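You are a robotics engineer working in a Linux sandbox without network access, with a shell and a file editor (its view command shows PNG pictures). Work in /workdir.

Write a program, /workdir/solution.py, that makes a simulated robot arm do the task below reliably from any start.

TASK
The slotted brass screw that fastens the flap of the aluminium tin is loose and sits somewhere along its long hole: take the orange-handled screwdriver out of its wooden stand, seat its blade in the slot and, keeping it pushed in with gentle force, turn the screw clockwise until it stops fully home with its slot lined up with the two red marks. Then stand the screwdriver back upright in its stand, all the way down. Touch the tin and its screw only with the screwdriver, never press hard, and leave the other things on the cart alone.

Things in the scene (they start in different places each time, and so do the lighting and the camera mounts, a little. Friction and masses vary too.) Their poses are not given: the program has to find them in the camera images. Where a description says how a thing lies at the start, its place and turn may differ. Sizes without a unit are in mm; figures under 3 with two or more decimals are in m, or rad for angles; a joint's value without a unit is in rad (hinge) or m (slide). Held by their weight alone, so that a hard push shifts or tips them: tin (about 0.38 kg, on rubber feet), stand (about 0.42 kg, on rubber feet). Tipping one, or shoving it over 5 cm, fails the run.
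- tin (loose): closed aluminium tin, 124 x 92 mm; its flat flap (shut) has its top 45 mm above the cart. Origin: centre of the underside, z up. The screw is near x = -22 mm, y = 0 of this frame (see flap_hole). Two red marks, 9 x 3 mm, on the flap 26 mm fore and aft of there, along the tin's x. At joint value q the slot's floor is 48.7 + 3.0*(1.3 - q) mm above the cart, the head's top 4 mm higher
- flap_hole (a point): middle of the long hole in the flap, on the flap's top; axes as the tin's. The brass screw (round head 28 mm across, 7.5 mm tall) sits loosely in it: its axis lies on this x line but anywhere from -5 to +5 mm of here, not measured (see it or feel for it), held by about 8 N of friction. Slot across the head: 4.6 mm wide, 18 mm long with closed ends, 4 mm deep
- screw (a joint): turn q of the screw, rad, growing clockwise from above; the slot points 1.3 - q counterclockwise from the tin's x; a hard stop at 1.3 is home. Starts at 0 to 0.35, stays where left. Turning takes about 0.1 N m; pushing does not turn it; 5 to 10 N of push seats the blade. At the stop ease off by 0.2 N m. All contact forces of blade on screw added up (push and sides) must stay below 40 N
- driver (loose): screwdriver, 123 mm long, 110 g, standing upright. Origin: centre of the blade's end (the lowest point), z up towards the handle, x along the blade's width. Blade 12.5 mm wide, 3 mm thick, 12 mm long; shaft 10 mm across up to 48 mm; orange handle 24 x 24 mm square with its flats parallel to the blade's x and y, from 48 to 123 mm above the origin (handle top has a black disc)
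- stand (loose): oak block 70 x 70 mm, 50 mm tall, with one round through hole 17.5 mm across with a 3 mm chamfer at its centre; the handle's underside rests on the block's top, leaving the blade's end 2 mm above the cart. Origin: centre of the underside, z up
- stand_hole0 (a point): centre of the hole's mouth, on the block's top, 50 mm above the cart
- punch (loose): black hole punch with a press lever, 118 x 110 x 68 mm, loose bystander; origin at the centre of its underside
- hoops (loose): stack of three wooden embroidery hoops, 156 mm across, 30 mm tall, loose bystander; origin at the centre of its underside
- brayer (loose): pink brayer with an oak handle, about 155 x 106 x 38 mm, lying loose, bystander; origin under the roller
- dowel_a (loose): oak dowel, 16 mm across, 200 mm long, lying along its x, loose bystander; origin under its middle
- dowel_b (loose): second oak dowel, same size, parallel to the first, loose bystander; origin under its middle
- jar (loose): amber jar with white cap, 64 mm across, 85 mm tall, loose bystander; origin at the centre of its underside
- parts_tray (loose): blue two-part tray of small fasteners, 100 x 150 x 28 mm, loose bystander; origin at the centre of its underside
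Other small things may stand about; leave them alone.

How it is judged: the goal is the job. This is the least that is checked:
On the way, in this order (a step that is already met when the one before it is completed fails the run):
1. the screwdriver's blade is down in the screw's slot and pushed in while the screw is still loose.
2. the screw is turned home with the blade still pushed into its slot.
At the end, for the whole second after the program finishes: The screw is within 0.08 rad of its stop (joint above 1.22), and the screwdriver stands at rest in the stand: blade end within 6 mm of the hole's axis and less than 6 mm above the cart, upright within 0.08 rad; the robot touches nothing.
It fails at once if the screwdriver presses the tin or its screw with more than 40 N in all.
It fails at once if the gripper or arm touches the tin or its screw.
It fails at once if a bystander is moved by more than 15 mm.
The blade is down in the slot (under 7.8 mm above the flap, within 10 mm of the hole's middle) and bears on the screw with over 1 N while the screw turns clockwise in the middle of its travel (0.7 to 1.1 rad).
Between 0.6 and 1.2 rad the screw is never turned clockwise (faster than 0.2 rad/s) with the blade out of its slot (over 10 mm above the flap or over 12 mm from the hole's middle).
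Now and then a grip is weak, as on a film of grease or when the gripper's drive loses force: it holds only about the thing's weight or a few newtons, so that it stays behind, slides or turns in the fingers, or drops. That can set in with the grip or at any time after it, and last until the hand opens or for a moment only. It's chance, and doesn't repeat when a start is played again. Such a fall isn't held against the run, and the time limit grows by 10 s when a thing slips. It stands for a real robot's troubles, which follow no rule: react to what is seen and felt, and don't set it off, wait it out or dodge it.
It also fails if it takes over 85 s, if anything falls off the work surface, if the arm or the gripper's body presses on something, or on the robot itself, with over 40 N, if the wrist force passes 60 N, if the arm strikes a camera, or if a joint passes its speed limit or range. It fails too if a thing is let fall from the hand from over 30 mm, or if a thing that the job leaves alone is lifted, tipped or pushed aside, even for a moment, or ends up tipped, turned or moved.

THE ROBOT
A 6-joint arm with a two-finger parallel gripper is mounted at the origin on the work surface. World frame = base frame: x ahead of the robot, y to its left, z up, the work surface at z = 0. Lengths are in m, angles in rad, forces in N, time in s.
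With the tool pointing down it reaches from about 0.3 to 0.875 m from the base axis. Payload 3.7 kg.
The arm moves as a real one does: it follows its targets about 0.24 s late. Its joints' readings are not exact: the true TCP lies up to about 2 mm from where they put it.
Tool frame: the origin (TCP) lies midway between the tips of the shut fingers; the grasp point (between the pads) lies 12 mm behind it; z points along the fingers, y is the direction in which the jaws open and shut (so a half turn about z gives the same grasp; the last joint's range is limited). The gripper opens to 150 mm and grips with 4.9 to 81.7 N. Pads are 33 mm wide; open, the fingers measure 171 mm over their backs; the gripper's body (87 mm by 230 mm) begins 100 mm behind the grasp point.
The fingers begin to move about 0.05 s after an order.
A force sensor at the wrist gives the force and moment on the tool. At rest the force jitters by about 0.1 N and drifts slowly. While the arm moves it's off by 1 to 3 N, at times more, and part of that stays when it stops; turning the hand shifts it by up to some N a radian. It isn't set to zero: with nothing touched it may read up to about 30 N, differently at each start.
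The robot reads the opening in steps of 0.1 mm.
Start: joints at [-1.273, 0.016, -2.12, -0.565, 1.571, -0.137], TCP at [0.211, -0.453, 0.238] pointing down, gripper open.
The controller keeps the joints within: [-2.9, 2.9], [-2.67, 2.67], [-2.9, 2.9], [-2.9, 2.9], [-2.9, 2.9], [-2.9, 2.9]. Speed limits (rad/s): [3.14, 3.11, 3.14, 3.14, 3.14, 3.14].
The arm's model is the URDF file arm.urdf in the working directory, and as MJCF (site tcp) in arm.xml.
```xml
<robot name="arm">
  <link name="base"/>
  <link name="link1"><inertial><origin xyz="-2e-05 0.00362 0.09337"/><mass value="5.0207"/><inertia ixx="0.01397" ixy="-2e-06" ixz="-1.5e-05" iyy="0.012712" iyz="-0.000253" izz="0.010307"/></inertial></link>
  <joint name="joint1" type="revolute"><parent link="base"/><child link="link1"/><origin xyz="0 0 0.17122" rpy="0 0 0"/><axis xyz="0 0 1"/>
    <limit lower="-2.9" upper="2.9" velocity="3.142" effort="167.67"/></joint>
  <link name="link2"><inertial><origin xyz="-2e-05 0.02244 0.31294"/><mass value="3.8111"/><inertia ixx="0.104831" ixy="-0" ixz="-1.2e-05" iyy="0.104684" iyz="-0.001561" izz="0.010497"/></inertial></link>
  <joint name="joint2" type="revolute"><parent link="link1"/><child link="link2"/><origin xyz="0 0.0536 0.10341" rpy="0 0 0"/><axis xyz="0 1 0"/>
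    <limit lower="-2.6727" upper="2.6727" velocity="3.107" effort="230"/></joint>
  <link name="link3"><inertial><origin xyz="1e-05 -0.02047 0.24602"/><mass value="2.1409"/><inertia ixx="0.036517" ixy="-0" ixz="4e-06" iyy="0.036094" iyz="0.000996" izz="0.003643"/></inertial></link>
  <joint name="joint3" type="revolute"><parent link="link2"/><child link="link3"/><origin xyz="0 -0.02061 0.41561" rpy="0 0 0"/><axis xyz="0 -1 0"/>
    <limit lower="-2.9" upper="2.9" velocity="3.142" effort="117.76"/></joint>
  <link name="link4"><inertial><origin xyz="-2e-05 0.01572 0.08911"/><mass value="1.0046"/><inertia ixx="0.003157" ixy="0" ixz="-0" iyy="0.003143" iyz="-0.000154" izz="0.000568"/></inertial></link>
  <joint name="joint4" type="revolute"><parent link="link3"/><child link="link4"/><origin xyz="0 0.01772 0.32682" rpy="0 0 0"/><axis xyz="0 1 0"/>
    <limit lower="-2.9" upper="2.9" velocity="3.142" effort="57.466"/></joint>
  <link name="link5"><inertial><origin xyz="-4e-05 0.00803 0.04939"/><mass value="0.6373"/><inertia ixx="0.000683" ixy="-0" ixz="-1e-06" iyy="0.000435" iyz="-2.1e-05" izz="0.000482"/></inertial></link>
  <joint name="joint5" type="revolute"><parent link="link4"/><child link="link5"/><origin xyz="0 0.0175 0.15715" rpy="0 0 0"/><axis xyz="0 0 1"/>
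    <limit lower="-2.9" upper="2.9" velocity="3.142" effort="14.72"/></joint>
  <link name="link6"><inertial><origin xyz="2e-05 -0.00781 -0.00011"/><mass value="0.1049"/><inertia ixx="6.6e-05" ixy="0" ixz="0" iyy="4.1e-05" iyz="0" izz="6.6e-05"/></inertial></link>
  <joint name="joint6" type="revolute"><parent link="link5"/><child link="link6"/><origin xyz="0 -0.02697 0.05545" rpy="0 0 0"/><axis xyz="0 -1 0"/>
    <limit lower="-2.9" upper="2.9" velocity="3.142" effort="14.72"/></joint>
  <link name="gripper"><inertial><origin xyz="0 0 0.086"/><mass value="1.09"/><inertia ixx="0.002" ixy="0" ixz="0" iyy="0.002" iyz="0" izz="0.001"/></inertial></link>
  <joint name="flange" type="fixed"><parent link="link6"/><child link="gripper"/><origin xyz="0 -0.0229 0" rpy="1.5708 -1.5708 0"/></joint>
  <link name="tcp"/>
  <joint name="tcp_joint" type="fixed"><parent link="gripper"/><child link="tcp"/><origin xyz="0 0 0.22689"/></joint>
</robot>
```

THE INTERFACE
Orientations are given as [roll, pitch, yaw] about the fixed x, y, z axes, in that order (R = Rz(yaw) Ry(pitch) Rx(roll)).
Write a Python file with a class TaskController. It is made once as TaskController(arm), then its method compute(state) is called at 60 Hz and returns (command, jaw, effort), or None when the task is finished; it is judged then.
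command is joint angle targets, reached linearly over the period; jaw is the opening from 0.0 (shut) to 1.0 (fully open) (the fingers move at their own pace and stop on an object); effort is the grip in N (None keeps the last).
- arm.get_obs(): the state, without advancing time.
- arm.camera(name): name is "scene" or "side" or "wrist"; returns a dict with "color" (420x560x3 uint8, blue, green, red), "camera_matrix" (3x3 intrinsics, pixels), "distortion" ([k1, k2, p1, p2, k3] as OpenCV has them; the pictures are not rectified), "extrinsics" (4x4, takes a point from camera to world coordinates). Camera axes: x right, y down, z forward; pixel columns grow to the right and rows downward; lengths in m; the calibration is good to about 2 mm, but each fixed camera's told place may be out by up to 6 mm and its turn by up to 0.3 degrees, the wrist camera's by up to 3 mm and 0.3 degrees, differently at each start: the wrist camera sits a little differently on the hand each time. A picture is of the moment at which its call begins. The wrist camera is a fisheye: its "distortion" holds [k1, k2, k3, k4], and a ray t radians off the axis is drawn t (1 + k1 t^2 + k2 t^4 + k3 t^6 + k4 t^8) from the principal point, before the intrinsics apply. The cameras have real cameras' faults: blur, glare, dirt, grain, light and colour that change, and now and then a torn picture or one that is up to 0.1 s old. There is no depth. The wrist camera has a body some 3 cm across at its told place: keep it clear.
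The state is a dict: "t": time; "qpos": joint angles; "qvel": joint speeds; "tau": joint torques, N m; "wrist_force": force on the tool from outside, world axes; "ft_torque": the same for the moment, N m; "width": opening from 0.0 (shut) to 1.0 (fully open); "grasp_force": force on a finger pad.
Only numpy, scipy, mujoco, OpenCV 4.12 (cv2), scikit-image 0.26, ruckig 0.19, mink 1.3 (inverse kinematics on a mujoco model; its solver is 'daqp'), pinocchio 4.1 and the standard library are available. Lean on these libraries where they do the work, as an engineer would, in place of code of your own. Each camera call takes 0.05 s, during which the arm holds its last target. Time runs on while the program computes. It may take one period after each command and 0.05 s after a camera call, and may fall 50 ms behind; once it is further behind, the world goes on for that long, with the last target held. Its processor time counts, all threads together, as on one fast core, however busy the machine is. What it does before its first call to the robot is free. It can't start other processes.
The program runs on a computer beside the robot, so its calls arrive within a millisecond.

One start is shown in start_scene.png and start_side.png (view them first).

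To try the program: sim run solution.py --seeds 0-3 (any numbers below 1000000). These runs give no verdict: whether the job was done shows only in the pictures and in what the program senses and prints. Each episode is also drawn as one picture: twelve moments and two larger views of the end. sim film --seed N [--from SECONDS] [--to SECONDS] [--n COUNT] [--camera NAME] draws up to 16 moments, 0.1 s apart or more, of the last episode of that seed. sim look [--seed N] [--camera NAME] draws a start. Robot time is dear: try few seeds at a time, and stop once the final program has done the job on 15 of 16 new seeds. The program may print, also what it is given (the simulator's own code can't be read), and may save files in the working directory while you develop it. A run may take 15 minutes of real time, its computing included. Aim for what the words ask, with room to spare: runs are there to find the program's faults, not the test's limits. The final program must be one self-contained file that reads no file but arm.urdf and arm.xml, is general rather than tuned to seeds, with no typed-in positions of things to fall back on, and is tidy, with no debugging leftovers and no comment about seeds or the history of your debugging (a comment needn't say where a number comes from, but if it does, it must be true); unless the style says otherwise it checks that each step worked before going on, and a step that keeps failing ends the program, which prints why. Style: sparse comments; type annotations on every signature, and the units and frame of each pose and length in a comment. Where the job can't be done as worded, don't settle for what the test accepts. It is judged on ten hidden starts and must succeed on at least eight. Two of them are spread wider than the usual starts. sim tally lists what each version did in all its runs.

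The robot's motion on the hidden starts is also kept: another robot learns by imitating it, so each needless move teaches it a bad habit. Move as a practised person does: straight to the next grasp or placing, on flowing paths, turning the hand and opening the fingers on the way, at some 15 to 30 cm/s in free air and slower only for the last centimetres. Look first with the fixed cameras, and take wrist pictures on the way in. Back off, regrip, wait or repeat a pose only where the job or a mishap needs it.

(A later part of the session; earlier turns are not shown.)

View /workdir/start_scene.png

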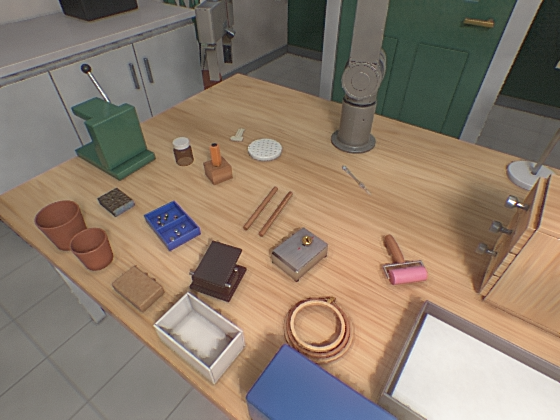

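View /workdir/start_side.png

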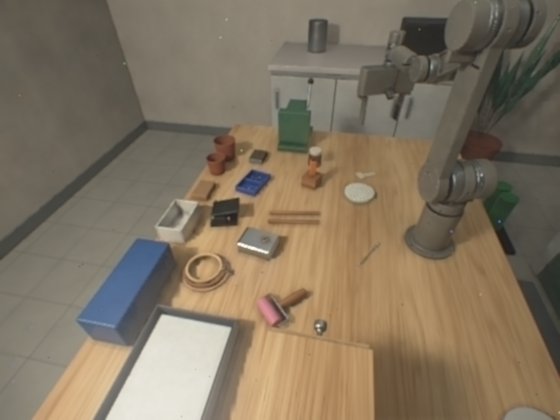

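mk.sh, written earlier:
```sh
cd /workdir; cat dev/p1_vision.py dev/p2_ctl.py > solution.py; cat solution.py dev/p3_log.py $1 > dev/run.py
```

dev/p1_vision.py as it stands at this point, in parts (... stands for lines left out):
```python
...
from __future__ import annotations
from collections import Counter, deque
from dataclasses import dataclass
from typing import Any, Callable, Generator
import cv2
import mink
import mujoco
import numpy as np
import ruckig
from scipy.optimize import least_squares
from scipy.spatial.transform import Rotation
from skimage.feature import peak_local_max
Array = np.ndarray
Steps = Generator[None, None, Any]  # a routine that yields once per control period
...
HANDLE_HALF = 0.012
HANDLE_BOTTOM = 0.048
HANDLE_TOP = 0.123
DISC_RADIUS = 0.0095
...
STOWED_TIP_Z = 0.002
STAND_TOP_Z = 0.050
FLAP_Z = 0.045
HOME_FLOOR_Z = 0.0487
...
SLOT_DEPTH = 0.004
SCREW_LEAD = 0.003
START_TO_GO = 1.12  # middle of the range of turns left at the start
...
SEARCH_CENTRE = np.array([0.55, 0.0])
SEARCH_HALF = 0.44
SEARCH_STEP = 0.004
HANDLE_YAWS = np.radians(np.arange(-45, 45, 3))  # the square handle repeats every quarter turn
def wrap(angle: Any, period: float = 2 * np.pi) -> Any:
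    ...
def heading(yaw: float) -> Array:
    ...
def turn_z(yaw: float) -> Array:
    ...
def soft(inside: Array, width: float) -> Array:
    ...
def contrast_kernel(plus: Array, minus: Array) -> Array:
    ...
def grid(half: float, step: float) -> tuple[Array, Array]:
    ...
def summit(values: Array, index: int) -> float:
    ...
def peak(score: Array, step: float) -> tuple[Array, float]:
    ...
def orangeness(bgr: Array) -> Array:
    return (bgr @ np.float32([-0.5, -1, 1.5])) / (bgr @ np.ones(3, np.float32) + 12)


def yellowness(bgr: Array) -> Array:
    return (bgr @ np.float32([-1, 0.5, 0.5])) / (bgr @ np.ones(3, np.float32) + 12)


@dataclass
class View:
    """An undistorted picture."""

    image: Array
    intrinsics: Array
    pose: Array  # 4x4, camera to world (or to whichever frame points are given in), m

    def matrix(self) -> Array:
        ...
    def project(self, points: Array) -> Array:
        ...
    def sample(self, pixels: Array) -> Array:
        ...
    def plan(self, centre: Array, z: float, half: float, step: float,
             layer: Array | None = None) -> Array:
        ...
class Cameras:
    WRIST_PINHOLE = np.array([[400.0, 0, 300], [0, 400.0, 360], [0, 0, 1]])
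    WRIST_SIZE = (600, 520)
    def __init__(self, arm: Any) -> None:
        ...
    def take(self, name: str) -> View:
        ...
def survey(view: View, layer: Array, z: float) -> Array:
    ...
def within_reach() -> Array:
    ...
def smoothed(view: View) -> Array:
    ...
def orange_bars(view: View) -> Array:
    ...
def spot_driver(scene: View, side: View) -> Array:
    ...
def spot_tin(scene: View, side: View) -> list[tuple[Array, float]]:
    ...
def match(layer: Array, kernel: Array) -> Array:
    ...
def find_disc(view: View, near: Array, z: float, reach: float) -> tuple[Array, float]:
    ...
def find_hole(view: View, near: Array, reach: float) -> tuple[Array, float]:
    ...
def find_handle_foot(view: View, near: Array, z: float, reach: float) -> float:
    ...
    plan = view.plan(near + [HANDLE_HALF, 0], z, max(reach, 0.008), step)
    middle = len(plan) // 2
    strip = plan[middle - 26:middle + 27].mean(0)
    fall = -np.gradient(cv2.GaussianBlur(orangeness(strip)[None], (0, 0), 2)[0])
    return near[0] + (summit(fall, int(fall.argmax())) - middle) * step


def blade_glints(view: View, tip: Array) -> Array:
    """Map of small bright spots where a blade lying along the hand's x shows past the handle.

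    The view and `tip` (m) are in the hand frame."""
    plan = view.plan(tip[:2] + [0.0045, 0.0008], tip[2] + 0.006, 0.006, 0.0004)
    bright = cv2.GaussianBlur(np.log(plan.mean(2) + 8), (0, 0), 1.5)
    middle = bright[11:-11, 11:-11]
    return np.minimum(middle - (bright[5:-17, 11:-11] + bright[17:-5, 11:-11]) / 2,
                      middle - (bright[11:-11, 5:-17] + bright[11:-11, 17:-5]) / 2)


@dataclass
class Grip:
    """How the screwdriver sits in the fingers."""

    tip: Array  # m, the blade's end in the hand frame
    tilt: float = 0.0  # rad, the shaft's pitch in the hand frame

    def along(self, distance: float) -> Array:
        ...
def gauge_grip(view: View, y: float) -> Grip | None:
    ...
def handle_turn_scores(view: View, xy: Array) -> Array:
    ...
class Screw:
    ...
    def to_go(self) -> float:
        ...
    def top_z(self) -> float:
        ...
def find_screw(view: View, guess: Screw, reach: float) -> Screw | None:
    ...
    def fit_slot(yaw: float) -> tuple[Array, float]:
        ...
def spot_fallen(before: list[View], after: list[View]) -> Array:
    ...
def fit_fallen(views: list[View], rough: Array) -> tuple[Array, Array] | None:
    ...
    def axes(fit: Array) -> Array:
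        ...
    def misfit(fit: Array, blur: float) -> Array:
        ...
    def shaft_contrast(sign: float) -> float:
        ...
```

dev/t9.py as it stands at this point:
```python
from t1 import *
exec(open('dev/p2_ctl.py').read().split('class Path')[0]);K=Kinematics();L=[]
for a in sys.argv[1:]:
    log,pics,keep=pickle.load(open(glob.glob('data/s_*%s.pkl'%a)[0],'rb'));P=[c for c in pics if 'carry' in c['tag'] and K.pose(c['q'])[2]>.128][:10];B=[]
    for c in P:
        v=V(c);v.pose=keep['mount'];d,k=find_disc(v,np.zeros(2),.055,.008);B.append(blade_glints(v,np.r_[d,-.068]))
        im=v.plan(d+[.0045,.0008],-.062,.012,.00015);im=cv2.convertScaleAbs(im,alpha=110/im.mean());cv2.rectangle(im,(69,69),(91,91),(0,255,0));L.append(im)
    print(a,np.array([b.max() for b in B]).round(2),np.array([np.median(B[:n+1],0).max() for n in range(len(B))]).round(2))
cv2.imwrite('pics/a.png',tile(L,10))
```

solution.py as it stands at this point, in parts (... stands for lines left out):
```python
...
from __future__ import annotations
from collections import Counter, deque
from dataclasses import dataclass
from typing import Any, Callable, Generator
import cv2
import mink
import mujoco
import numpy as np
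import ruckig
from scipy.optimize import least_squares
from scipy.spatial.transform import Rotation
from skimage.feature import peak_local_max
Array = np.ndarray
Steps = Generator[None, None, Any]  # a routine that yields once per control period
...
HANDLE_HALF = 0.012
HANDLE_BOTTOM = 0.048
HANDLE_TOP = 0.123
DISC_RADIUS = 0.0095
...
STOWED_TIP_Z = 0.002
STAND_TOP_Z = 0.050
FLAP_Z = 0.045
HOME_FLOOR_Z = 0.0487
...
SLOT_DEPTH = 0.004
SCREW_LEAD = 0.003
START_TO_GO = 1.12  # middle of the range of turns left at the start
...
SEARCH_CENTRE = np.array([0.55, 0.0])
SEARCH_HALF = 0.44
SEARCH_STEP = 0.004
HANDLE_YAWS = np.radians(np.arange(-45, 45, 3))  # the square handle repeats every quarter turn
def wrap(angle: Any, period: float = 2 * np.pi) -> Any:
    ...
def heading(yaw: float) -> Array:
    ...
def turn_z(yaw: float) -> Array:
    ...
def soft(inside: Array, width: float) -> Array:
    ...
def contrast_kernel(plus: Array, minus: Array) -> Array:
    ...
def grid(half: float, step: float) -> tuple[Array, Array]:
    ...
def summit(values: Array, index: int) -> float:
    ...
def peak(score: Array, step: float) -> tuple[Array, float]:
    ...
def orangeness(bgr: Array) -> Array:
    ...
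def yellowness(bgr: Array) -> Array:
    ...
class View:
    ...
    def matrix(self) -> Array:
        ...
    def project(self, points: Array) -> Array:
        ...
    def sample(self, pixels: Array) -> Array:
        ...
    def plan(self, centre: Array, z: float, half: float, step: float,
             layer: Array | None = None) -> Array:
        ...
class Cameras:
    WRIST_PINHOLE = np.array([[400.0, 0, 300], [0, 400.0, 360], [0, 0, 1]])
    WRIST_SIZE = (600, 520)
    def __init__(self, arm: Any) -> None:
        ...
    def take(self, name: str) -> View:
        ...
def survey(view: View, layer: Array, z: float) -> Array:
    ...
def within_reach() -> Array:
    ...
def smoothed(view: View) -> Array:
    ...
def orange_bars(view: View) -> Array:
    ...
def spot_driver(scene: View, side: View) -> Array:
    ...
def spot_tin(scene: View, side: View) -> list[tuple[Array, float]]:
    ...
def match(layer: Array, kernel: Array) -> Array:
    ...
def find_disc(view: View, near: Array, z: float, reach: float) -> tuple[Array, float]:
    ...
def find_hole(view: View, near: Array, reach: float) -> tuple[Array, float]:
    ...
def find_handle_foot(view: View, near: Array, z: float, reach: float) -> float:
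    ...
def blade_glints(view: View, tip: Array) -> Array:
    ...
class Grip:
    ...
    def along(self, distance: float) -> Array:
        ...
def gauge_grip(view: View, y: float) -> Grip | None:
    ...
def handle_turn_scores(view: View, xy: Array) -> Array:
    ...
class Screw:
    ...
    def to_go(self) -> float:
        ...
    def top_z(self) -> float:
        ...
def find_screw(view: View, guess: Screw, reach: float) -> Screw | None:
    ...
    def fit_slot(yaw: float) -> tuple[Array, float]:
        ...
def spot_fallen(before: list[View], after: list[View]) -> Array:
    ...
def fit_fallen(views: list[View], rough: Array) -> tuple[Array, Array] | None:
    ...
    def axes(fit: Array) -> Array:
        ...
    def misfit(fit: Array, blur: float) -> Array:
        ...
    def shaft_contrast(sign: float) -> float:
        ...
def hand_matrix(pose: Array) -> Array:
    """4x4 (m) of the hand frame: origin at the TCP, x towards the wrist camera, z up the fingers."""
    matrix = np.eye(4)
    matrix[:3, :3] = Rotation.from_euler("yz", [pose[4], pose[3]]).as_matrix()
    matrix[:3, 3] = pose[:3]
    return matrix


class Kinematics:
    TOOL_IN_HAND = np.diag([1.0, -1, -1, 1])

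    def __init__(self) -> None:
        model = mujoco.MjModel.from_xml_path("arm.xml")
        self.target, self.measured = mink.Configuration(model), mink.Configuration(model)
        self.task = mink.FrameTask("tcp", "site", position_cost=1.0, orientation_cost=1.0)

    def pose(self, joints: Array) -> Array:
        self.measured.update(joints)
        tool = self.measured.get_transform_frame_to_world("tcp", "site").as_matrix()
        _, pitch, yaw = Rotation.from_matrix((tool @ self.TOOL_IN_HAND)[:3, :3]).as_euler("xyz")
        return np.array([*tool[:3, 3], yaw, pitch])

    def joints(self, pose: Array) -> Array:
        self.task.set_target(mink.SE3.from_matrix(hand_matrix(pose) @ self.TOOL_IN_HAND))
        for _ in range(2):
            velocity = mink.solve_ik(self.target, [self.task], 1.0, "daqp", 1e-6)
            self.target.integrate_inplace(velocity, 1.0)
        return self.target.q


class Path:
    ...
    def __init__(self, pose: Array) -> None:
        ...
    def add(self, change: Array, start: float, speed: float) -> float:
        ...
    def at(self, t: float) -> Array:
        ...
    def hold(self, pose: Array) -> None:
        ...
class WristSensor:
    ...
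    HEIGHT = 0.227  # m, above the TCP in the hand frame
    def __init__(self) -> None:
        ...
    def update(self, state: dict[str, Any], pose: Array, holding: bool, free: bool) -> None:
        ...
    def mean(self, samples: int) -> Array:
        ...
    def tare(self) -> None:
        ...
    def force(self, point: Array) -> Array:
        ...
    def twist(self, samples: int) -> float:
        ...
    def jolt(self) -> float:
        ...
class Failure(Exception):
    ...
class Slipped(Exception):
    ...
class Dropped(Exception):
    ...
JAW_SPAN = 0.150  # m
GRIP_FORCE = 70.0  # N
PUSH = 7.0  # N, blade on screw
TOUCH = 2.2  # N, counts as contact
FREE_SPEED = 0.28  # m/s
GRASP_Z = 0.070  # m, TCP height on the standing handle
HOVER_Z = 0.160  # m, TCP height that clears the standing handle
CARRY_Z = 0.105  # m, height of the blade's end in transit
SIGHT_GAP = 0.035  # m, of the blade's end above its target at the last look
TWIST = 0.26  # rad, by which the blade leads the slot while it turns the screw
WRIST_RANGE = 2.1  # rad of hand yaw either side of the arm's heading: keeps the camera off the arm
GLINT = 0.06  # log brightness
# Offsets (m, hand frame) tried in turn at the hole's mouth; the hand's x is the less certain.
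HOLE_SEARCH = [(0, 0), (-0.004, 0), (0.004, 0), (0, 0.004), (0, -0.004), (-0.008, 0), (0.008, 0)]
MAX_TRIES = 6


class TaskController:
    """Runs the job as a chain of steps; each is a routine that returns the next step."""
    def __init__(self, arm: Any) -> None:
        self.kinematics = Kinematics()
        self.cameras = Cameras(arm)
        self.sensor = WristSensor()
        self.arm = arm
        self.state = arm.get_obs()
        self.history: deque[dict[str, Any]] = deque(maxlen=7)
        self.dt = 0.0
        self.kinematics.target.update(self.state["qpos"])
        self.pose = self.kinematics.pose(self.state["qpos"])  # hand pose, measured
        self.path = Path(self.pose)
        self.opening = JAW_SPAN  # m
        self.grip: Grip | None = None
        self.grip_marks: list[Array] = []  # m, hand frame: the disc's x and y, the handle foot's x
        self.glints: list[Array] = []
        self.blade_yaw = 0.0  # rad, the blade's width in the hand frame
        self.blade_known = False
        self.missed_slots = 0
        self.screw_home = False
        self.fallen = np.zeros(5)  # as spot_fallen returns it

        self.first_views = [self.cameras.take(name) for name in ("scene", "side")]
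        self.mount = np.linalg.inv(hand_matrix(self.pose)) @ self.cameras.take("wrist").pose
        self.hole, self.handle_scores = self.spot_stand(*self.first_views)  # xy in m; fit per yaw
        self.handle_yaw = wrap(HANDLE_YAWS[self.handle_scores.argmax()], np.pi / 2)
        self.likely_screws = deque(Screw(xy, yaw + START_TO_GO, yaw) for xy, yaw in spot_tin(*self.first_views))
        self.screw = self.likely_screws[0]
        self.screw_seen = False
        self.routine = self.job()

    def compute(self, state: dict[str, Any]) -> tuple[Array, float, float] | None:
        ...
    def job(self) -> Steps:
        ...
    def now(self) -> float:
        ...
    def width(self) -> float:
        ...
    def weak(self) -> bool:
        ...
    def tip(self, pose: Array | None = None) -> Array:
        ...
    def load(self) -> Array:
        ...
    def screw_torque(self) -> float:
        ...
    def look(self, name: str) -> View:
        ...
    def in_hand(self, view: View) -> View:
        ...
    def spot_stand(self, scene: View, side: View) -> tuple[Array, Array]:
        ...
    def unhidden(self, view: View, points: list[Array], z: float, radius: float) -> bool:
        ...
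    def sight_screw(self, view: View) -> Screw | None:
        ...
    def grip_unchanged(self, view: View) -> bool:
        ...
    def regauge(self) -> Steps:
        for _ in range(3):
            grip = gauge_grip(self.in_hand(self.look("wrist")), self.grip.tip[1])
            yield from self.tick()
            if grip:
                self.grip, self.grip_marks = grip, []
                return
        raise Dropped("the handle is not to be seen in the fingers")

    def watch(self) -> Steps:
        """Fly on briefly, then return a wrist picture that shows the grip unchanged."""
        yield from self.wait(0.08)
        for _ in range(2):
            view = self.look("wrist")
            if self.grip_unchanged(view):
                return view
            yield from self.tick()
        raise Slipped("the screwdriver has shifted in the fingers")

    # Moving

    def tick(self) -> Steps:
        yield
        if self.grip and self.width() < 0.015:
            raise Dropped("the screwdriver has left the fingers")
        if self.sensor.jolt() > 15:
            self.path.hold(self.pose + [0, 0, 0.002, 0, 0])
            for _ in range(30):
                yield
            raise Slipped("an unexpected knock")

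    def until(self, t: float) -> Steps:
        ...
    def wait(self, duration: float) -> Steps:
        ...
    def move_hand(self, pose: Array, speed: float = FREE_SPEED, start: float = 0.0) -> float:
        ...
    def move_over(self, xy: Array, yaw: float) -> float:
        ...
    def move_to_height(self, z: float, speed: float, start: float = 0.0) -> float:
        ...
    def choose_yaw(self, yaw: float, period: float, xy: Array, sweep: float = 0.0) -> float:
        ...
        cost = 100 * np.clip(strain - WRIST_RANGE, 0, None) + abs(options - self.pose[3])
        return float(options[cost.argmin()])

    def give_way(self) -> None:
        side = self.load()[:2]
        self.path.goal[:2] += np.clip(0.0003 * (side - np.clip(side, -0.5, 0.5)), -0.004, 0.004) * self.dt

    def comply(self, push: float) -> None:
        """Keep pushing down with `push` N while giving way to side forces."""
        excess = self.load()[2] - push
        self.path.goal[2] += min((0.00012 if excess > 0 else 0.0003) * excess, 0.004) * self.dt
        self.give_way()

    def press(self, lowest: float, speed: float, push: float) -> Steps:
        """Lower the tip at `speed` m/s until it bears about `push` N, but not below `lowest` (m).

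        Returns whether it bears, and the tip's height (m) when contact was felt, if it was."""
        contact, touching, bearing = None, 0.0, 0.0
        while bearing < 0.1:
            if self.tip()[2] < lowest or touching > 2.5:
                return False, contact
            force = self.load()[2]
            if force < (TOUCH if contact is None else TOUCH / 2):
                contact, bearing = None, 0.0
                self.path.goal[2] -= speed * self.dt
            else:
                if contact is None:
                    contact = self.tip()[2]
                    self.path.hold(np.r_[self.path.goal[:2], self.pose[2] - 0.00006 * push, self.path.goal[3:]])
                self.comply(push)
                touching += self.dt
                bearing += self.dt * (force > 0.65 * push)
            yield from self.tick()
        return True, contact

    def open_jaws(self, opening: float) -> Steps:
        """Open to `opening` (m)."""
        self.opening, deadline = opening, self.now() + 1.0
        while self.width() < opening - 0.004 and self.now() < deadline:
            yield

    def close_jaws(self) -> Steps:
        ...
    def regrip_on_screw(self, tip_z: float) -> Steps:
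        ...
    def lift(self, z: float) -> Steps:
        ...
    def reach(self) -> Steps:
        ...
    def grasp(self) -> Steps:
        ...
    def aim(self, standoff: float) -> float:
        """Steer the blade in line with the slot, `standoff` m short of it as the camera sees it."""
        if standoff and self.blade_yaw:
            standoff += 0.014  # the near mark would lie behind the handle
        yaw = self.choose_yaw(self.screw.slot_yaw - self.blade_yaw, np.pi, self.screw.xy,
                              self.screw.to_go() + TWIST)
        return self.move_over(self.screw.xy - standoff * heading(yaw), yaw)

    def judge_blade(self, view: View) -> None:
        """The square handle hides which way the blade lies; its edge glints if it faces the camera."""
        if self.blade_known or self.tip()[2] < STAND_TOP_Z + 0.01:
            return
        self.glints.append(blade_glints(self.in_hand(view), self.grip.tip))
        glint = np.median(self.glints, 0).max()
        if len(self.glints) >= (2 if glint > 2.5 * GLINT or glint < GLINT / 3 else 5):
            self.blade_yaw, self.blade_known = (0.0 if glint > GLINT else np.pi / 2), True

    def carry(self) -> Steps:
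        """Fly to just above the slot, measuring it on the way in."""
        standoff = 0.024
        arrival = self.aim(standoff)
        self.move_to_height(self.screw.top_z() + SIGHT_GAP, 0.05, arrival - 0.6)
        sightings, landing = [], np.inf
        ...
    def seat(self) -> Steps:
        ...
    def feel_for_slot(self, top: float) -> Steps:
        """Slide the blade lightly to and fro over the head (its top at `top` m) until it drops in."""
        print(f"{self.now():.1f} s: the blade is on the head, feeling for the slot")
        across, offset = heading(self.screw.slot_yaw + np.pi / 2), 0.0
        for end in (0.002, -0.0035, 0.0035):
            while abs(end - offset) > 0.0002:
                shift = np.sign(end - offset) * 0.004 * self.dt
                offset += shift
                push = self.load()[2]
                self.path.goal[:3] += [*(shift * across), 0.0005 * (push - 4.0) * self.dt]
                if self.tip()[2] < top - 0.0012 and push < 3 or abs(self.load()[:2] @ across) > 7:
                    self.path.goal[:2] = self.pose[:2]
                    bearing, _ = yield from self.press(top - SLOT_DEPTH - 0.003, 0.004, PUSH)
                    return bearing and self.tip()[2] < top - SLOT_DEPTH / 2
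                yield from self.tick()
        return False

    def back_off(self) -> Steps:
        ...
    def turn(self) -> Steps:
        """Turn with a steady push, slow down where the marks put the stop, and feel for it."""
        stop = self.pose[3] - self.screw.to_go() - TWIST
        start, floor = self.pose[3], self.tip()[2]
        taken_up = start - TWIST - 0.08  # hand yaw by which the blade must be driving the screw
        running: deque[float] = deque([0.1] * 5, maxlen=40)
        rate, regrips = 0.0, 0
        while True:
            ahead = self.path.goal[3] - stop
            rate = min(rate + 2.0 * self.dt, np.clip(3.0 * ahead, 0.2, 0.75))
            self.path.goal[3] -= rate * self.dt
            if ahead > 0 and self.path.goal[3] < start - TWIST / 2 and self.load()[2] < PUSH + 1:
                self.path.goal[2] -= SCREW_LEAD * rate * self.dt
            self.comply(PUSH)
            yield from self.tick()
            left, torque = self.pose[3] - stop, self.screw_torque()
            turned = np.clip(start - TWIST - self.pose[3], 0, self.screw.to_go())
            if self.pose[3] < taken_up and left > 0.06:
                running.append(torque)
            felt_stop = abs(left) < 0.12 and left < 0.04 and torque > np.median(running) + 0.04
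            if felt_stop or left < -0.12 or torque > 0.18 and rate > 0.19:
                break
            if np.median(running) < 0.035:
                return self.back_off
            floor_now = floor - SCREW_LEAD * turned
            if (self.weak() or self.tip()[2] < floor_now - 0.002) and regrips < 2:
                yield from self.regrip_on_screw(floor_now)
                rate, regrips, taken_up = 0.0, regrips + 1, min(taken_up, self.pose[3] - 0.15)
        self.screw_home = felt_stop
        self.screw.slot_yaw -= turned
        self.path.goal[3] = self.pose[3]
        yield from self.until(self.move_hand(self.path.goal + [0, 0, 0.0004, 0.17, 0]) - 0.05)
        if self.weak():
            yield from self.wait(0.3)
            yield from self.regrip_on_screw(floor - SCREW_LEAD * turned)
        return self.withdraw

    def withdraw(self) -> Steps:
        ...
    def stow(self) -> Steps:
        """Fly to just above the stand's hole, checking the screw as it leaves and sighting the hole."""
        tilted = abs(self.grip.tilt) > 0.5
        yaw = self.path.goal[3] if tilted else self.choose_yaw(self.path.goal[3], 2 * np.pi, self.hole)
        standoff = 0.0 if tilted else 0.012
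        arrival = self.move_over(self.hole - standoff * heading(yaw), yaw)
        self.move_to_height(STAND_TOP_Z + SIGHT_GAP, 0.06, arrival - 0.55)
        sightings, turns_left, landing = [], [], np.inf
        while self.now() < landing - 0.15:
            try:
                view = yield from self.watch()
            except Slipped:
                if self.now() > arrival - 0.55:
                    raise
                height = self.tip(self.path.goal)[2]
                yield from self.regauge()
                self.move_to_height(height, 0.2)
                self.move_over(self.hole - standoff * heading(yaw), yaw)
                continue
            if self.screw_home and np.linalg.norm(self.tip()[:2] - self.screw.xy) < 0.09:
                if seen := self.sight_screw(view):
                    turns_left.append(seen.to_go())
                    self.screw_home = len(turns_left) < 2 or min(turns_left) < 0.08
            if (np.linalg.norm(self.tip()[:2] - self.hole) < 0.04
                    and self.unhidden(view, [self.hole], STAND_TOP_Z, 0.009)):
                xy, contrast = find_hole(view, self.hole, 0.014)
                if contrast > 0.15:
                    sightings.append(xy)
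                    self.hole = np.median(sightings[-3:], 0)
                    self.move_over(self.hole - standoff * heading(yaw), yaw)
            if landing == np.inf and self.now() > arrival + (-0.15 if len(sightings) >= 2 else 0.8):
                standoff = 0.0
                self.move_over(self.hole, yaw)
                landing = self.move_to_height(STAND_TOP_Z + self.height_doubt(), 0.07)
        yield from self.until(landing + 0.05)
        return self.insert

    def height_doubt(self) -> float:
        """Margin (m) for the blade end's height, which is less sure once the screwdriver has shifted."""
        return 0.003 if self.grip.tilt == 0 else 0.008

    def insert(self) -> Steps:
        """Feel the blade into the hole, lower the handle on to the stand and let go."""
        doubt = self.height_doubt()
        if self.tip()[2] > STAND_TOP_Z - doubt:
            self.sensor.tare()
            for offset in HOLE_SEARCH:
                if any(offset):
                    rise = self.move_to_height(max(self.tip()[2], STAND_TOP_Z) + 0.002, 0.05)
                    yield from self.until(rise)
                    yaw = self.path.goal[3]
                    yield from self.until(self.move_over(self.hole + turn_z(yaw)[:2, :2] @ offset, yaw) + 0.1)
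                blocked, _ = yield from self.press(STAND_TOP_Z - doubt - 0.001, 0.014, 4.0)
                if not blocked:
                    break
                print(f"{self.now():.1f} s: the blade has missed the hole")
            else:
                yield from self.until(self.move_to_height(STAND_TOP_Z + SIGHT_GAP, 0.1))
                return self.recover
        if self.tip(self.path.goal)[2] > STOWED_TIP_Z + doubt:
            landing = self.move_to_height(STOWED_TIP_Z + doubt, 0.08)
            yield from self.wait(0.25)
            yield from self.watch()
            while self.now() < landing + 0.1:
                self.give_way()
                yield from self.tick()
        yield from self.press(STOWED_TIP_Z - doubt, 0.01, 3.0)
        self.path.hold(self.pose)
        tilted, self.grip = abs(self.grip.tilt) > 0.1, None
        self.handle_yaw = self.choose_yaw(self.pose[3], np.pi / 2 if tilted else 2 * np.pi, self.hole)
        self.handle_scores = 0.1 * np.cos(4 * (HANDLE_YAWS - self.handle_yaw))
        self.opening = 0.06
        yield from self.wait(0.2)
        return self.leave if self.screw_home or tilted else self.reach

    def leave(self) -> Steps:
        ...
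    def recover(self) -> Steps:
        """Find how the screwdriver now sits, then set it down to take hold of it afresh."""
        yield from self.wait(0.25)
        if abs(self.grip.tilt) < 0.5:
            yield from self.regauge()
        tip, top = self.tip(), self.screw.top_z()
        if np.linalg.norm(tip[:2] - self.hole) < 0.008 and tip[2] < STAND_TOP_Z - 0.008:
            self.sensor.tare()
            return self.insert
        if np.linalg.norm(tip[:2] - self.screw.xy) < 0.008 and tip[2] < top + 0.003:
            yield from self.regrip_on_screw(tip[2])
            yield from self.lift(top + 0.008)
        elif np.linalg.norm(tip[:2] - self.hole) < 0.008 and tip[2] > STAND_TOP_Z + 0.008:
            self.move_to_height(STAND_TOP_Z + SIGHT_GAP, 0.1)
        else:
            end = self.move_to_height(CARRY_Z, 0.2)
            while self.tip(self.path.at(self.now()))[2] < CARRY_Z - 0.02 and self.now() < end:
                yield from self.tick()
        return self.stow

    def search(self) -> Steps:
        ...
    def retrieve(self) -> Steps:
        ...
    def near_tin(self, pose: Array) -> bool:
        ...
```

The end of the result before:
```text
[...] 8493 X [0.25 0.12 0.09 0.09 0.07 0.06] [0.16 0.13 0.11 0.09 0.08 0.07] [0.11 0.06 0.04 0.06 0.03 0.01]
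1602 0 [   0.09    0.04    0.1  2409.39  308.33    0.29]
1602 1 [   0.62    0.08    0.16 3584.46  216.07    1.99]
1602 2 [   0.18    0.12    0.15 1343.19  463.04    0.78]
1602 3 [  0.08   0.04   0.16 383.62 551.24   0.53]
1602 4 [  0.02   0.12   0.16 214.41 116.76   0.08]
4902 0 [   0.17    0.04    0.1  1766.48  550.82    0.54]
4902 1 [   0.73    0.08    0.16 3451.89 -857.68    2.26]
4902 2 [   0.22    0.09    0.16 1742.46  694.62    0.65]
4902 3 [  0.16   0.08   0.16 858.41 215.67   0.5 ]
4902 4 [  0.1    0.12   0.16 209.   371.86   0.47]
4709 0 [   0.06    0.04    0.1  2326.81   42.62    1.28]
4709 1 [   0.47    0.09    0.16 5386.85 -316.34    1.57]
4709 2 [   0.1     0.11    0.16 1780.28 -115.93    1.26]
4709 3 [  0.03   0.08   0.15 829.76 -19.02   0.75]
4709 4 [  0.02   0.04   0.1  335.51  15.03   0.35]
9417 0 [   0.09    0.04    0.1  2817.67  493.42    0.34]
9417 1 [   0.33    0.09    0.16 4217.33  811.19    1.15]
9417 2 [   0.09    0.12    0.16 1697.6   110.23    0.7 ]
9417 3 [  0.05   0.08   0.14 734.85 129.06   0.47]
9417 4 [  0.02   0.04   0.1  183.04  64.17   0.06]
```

```bash
cd /workdir; cat > dev/ed.py <<'E'
class Ed:
    def __init__(s,f): s.f=f;s.s=open(f).read()
    def rep(s,a,b,n=1):
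        assert s.s.count(a)==n,(s.s.count(a),a);s.s=s.s.replace(a,b)
    def cut(s,a,b,new):
        i=s.s.index(a);j=s.s.index(b,i);s.s=s.s[:i]+new+s.s[j:]
    def save(s): open(s.f,'w').write(s.s)
E
python3 - <<'E'
import sys;sys.path.insert(0,'dev')
from ed import Ed
e=Ed('dev/p1_vision.py')
e.cut("def blade_glints","@dataclass\nclass Grip",'''def blade_nub(view: View, tip: Array) -> Array:
    """Map of colour contrast to both sides where a blade lying along the hand's x shows past the handle.

    The view and `tip` (m) are in the hand frame."""
    plan = view.plan(tip[:2] + [0.0055, 0.0006], tip[2] + 0.006, 0.006, 0.0004)
    colour = cv2.GaussianBlur(np.log(plan + 8), (0, 0), 1.2)[:, 12:19]
    colour -= 0.5 * colour.mean(2, keepdims=True)
    both = ((colour[12:19] - colour[5:12]) * (colour[12:19] - colour[19:26])).sum(2)
    return np.sign(both) * np.sqrt(abs(both))


''')
e.save()
e=Ed('dev/p2_ctl.py')
e.cut("    def judge_blade","    def carry",'''    def judge_blade(self, view: View) -> None:
        """The square handle hides which way the blade lies; its edge shows only if it faces the camera."""
        if self.blade_known or self.tip()[2] < STAND_TOP_Z + 0.01:
            return
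        self.nubs.append(blade_nub(self.in_hand(view), self.grip.tip))
        evidence = np.median(self.nubs, 0).max() - 0.135
        if len(self.nubs) >= (3 if abs(evidence) > 0.06 else 5):
            self.blade_yaw, self.blade_known = (0.0 if evidence > 0 else np.pi / 2), True

''')
e.rep("self.glints","self.nubs",2);e.rep("GLINT = 0.06  # log brightness\n","")
e.rep('''    TOOL_IN_HAND = np.diag([1.0, -1, -1, 1])
''','''    TOOL_IN_HAND = np.diag([1.0, -1, -1, 1])
    SERVO_STIFFNESS = np.array([2400, 4500, 1700, 800, 250, 250])  # N m per rad, roughly
    GRIP_COMPLIANCE = 3e-5  # m per N
''')
e.rep('''    def joints(self''','''    def compliance(self, point: Array) -> Array:
        """3x3, m per N: how `point` (m) on the hand yields to a force, at the last measured joints."""
        model, jacobian = self.measured.model, np.zeros((3, 6))
        mujoco.mj_jac(model, self.measured.data, jacobian, None, point, model.body("gripper").id)
        return (jacobian / self.SERVO_STIFFNESS) @ jacobian.T + self.GRIP_COMPLIANCE * np.eye(3)

    def joints(self''')
e.cut("    def comply","    def open_jaws",'''    def comply(self, push: float) -> None:
        """Keep pushing straight down with `push` N, giving way to side forces."""
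        velocity = 2.0 * self.kinematics.compliance(self.tip()) @ (self.load() - [0, 0, push])
        self.path.goal[:3] += velocity / max(1.0, np.linalg.norm(velocity) / 0.006) * self.dt

    def press(self, lowest: float, speed: float, push: float) -> Steps:
        """Lower the tip at `speed` m/s until it bears about `push` N, but not below `lowest` (m).

        Returns whether it bears, and the tip's height (m) when contact was felt, if it was."""
        line, contact, touching, bearing = self.path.goal.copy(), None, 0.0, 0.0
        while bearing < 0.1:
            if self.tip()[2] < lowest or touching > 2.5:
                return False, contact
            force = self.load()[2]
            if force < (TOUCH if contact is None else TOUCH / 2):
                contact, bearing = None, 0.0
                self.path.goal[:3] = *line[:2], min(self.path.goal[2], self.pose[2]) - speed * self.dt
            else:
                if contact is None:
                    contact = self.tip()[2]
                    sag = 0.7 * push * self.kinematics.compliance(self.tip())[:, 2]
                    self.path.hold(np.r_[[*line[:2], self.pose[2]] - sag, self.path.goal[3:]])
                self.comply(push)
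                touching += self.dt
                bearing += self.dt * (force > 0.65 * push)
            yield from self.tick(knock=35)
        return True, contact

''')
e.rep('''    def tick(self) -> Steps:
        yield
''','''    def tick(self, knock: float = 15) -> Steps:
        """Let one period pass, alert to a lost screwdriver and to a knock of over `knock` N."""
        yield
''');e.rep("jolt() > 15","jolt() > knock")
e.rep("self.path.goal[3] < start - TWIST / 2 and self.load()[2] < PUSH + 1:","self.path.goal[3] < start - TWIST + 0.03:")
e.rep("""        self.path.goal[3] = self.pose[3]
        yield from self.until(self.move_hand(self.path.goal + [0, 0, 0.0004, 0.17, 0]) - 0.05)
""","""        self.path.goal[3] = self.pose[3]
        yield from self.until(self.move_hand(np.r_[self.pose[:3], self.pose[3] + 0.17, 0]) - 0.05)
""")
e.cut("                push = self.load()[2]\n","                yield from self.tick()\n        return False",'''                force = self.load()
                sag = self.kinematics.compliance(self.tip())[:, 2]
                self.path.goal[:3] += np.r_[shift * across, 0] + 2.0 * sag * (force[2] - 4.0) * self.dt
                if self.tip()[2] < top - 0.0012 and force[2] < 3 or abs(force[:2] @ across) > 6:
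                    self.path.hold(np.r_[self.pose[:3], self.path.goal[3:]])
                    bearing, _ = yield from self.press(top - SLOT_DEPTH - 0.003, 0.004, PUSH)
                    return bearing and self.tip()[2] < top - SLOT_DEPTH / 2
''')
e.rep("0.014, 4.0)","0.012, 4.0)")
e.rep("return 0.003 if self.grip.tilt == 0 else 0.008","return 0.002 if self.grip.tilt == 0 else 0.007")
e.rep("STAND_TOP_Z + self.height_doubt(), 0.07","STAND_TOP_Z + 0.001 + self.height_doubt(), 0.07")
e.rep("STAND_TOP_Z - doubt - 0.001,","STAND_TOP_Z - doubt - 0.002,")
e.rep("""        yield from self.press(STOWED_TIP_Z - doubt, 0.01, 3.0)
        self.path.hold(self.pose)
""","""        yield from self.press(STOWED_TIP_Z - doubt, 0.005, 3.0)
        return self.let_go

    def let_go(self) -> Steps:
        self.path.hold(self.pose)
""")
e.rep("""        yield from self.wait(0.25)
        if abs(self.grip.tilt) < 0.5:""","""        if self.tip(self.path.goal)[2] < STOWED_TIP_Z + 0.008 and np.linalg.norm(self.tip()[:2] - self.hole) < 0.008:
            return self.let_go
        yield from self.wait(0.25)
        if abs(self.grip.tilt) < 0.5:""")
e.save()
e=Ed('dev/p3_log.py');e.rep("s.glints","s.nubs",2);e.save()
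E
cat > dev/probe.py <<'E'
_L=TaskController
class TaskController(_L):
    def __init__(s,arm):
        super().__init__(arm)
        if int(s.hole[0]*1e5)%2: s.handle_yaw-=np.pi/2
    def seat(s):
        s.sensor.tare();top=s.screw.top_z();p0=s.pose.copy();g0=s.path.goal.copy()
        b,c=yield from s.press(top-.002,.005,4.)
        if b: print('PROBE on top');return (yield from super().seat())
        s.path.hold(np.r_[g0[:2],s.pose[2],g0[3:]]);yield from s.wait(.4)
        ax=heading(s.path.goal[3]+np.pi/2-s.blade_yaw);r=[]
        for sg in (1,-1):
            while s.load()[:2]@ax*sg>-0.8 and abs((s.pose[:2]-g0[:2])@ax)<.004:
                s.path.goal[:2]+=sg*ax*.001*s.dt;yield
            r.append((s.pose[:2]-g0[:2])@ax*1e3);s.path.goal[:2]=g0[:2];yield from s.wait(.5)
        m=np.median(s.grip_marks,0)*1e3
        print('PROBE axis',['y','x'][s.blade_yaw>0],'walls',np.array(r),'true tip - assumed %.2f'%-np.mean(r),'marks',m)
        return (yield from super().seat())
E
rm data/s_*; sh dev/mk.sh dev/probe.py; sim run dev/run.py --seeds 1,7,12,13,14,15,16,17 | grep -v drawn
```

```text
seed 1: ran (25.29 s, 0.06 s of it while the program computed)
  peaks (forces smoothed over 0.04 s; joint_speed as a share of its limit): {'wrist_N': 13.03, 'joint_speed': 0.53}
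  printed:
    5.5 s, grasp: the grip has lost its force
    PROBE on top
     seated: depth 3.8 togo 1.19 graspyaw -0.05 blade 0.0 glint 0.65 n3 tip [ -0.11   1.98 -68.01] [ 0.43 -0.11]
     turned: home True left 0.000 past 0.280 push [ 6.55  6.91  7.85 10.98] side 3.2 T med 0.081 max 0.138
    24.0 s: the screw is home and the screwdriver is back in its stand.
    LOG 1026624915 reach@0.2 grasp@4.9 let_go@5.4 reach@5.7 grasp@6.6 carry@7.7 seat@11.1 turn@13.0 withdraw@16.6 stow@17.1 insert@20.2 let_go@22.7 leave@22.9 @23.9
seed 7: ran (27.91 s, 0.06 s of it while the program computed)
  peaks (forces smoothed over 0.04 s; joint_speed as a share of its limit): {'wrist_N': 12.4, 'joint_speed': 0.51}
  printed:
    PROBE axis x walls [ 0.19 -1.58] true tip - assumed 0.69 marks [ 0.18  0.53 -0.24]
     seated: depth 4.0 togo 1.13 graspyaw -1.99 blade 1.6 glint 0.07 n3 tip [ -0.03   0.53 -68.66] [ 0.47 -0.17]
     turned: home True left 0.000 past 0.307 push [ 4.24  5.38  6.7  13.77] side 4.7 T med 0.087 max 0.142
    26.6 s: the screw is home and the screwdriver is back in its stand.
    LOG 1026729377 reach@0.2 grasp@4.6 carry@5.7 seat@9.3 turn@15.5 withdraw@19.1 stow@19.6 insert@22.8 let_go@25.4 leave@25.6 @26.6
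seed 12: ran (35.03 s, 0.14 s of it while the program computed)
  peaks (forces smoothed over 0.04 s; joint_speed as a share of its limit): {'wrist_N': 10.28, 'joint_speed': 0.51}
  printed:
    PROBE on top
    10.6 s: the blade is on the head, feeling for the slot
    12.8 s: the blade has not engaged the slot
    PROBE axis x walls [ 0.42 -1.34] true tip - assumed 0.46 marks [-0.43  0.11 -0.28]
     seated: depth 3.7 togo 1.15 graspyaw 0.63 blade 1.6 glint 0.34 n3 tip [ -0.36   0.11 -68.68] [ 0.44 -0.09]
     turned: home True left 0.000 past 0.323 push [ 6.44  7.08  8.07 11.82] side 2.8 T med 0.087 max 0.149
    33.6 s: the screw is home and the screwdriver is back in its stand.
    LOG 1026658756 reach@0.2 grasp@4.9 carry@6.0 seat@9.5 back_off@12.8 carry@13.5 seat@16.3 turn@22.3 withdraw@26.0 stow@26.5 insert@29.9 let_go@32.4 leave@32.6 @33.6
seed 13: ran (27.95 s, 0.12 s of it while the program computed)
  peaks (forces smoothed over 0.04 s; joint_speed as a share of its limit): {'wrist_N': 13.65, 'joint_speed': 0.34}
  printed:
    PROBE axis x walls [ 0.15 -1.67] true tip - assumed 0.76 marks [-0.71 -2.03 -0.4 ]
     seated: depth 4.5 togo 1.03 graspyaw 0.73 blade 1.6 glint 0.06 n4 tip [ -0.55  -2.03 -68.66] [ 0.59 -0.23]
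     turned: home True left 0.000 past 0.300 push [ 3.25  4.39  7.4  14.3 ] side 6.6 T med 0.091 max 0.149
    26.6 s: the screw is home and the screwdriver is back in its stand.
    LOG 1028447341 reach@0.2 grasp@4.5 carry@5.6 seat@9.0 turn@15.4 withdraw@18.8 stow@19.4 insert@22.8 let_go@25.4 leave@25.6 @26.6
seed 14: ran (36.68 s, 0.12 s of it while the program computed)
  peaks (forces smoothed over 0.04 s; joint_speed as a share of its limit): {'wrist_N': 13.26, 'joint_speed': 0.6}
  printed:
    5.3 s, grasp: the grip has lost its force
    PROBE on top
    12.6 s: the blade is on the head, feeling for the slot
    14.3 s: the blade has not engaged the slot
    PROBE axis x walls [ 0.01 -1.85] true tip - assumed 0.92 marks [-0.22 -1.27  0.05]
     seated: depth 3.7 togo 1.16 graspyaw -1.62 blade 1.6 glint 0.15 n5 tip [ -0.08  -1.27 -67.99] [ 0.47 -0.09]
     turned: home True left 0.000 past 0.315 push [ 1.99  2.53  5.26 14.07] side 5.7 T med 0.096 max 0.157
    35.3 s: the screw is home and the screwdriver is back in its stand.
    LOG 1064253641 reach@0.2 grasp@4.7 let_go@5.2 reach@5.5 grasp@6.4 carry@7.5 seat@11.4 back_off@14.3 carry@15.0 seat@17.8 turn@24.2 withdraw@27.9 stow@28.4 insert@31.3 let_go@34.1 leave@34.3 @35.3
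seed 15: ran (26.5 s, 0.07 s of it while the program computed)
  peaks (forces smoothed over 0.04 s; joint_speed as a share of its limit): {'wrist_N': 13.49, 'joint_speed': 0.24}
  printed:
    PROBE axis y walls [ 1.72 -0.03] true tip - assumed -0.85 marks [-0.24  2.9  -0.47]
     seated: depth 4.2 togo 1.30 graspyaw -0.10 blade 0.0 glint 0.74 n3 tip [ -0.35   2.9  -68.7 ] [0.62 0.19]
     turned: home True left 0.000 past 0.298 push [ 0.96  2.36  5.68 13.45] side 3.8 T med 0.090 max 0.142
    25.2 s: the screw is home and the screwdriver is back in its stand.
    LOG 1066120981 reach@0.2 grasp@3.7 carry@4.8 seat@8.0 turn@14.1 withdraw@17.9 stow@18.4 insert@21.4 let_go@23.9 leave@24.1 @25.1
seed 16: ran (58.73 s, 0.17 s of it while the program computed)
  peaks (forces smoothed over 0.04 s; joint_speed as a share of its limit): {'wrist_N': 16.38, 'joint_speed': 0.56}
  printed:
    PROBE on top
    11.2 s: the blade is on the head, feeling for the slot
    12.5 s: the blade has not engaged the slot
    15.0 s, carry: the screwdriver has shifted in the fingers
    PROBE on top
    28.1 s: the blade is on the head, feeling for the slot
    29.9 s: the blade has not engaged the slot
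    PROBE axis x walls [ 0.79 -1.  ] true tip - assumed 0.10 marks [-0.15  0.31 -0.12]
     seated: depth 4.1 togo 0.97 graspyaw 0.84 blade 1.6 glint 0.09 n5 tip [ -0.14   0.31 -67.64] [ 0.49 -0.25]
     turned: home True left 0.000 past 0.307 push [ 1.71  2.5   4.55 10.64] side 5.8 T med 0.099 max 0.159
    57.3 s: the screw is home and the screwdriver is back in its stand.
    LOG 1066603818 reach@0.2 grasp@4.2 carry@5.3 seat@9.7 back_off@12.5 carry@13.2 recover@15.0 stow@15.3 insert@18.0 let_go@21.9 reach@22.1 grasp@22.7 carry@23.8 seat@26.9 back_off@29.9 stow@30.5 insert@33.2 let_go@35.8 reach@36.0 grasp@36.5 carry@37.6 seat@40.5 turn@46.5 withdraw@49.9 stow@50.5 insert@53.5 let_go@56.1 leave@56.3 @57.3
seed 17: ran (24.83 s, 0.07 s of it while the program computed)
  peaks (forces smoothed over 0.04 s; joint_speed as a share of its limit): {'wrist_N': 10.99, 'joint_speed': 0.37}
  printed:
    PROBE axis y walls [ 1.33 -0.41] true tip - assumed -0.46 marks [-0.67  0.46 -0.41]
     seated: depth 4.4 togo 1.01 graspyaw -0.42 blade 0.0 glint 0.18 n5 tip [ -0.54   0.46 -68.67] [0.63 0.1 ]
     turned: home True left 0.000 past 0.313 push [ 0.6   1.83  6.13 11.99] side 4.0 T med 0.091 max 0.146
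    23.5 s: the screw is home and the screwdriver is back in its stand.
    LOG 1078557863 reach@0.2 grasp@3.6 carry@4.7 seat@7.4 turn@13.3 withdraw@16.8 stow@17.3 insert@19.8 let_go@22.3 leave@22.5 @23.5
8 run
```

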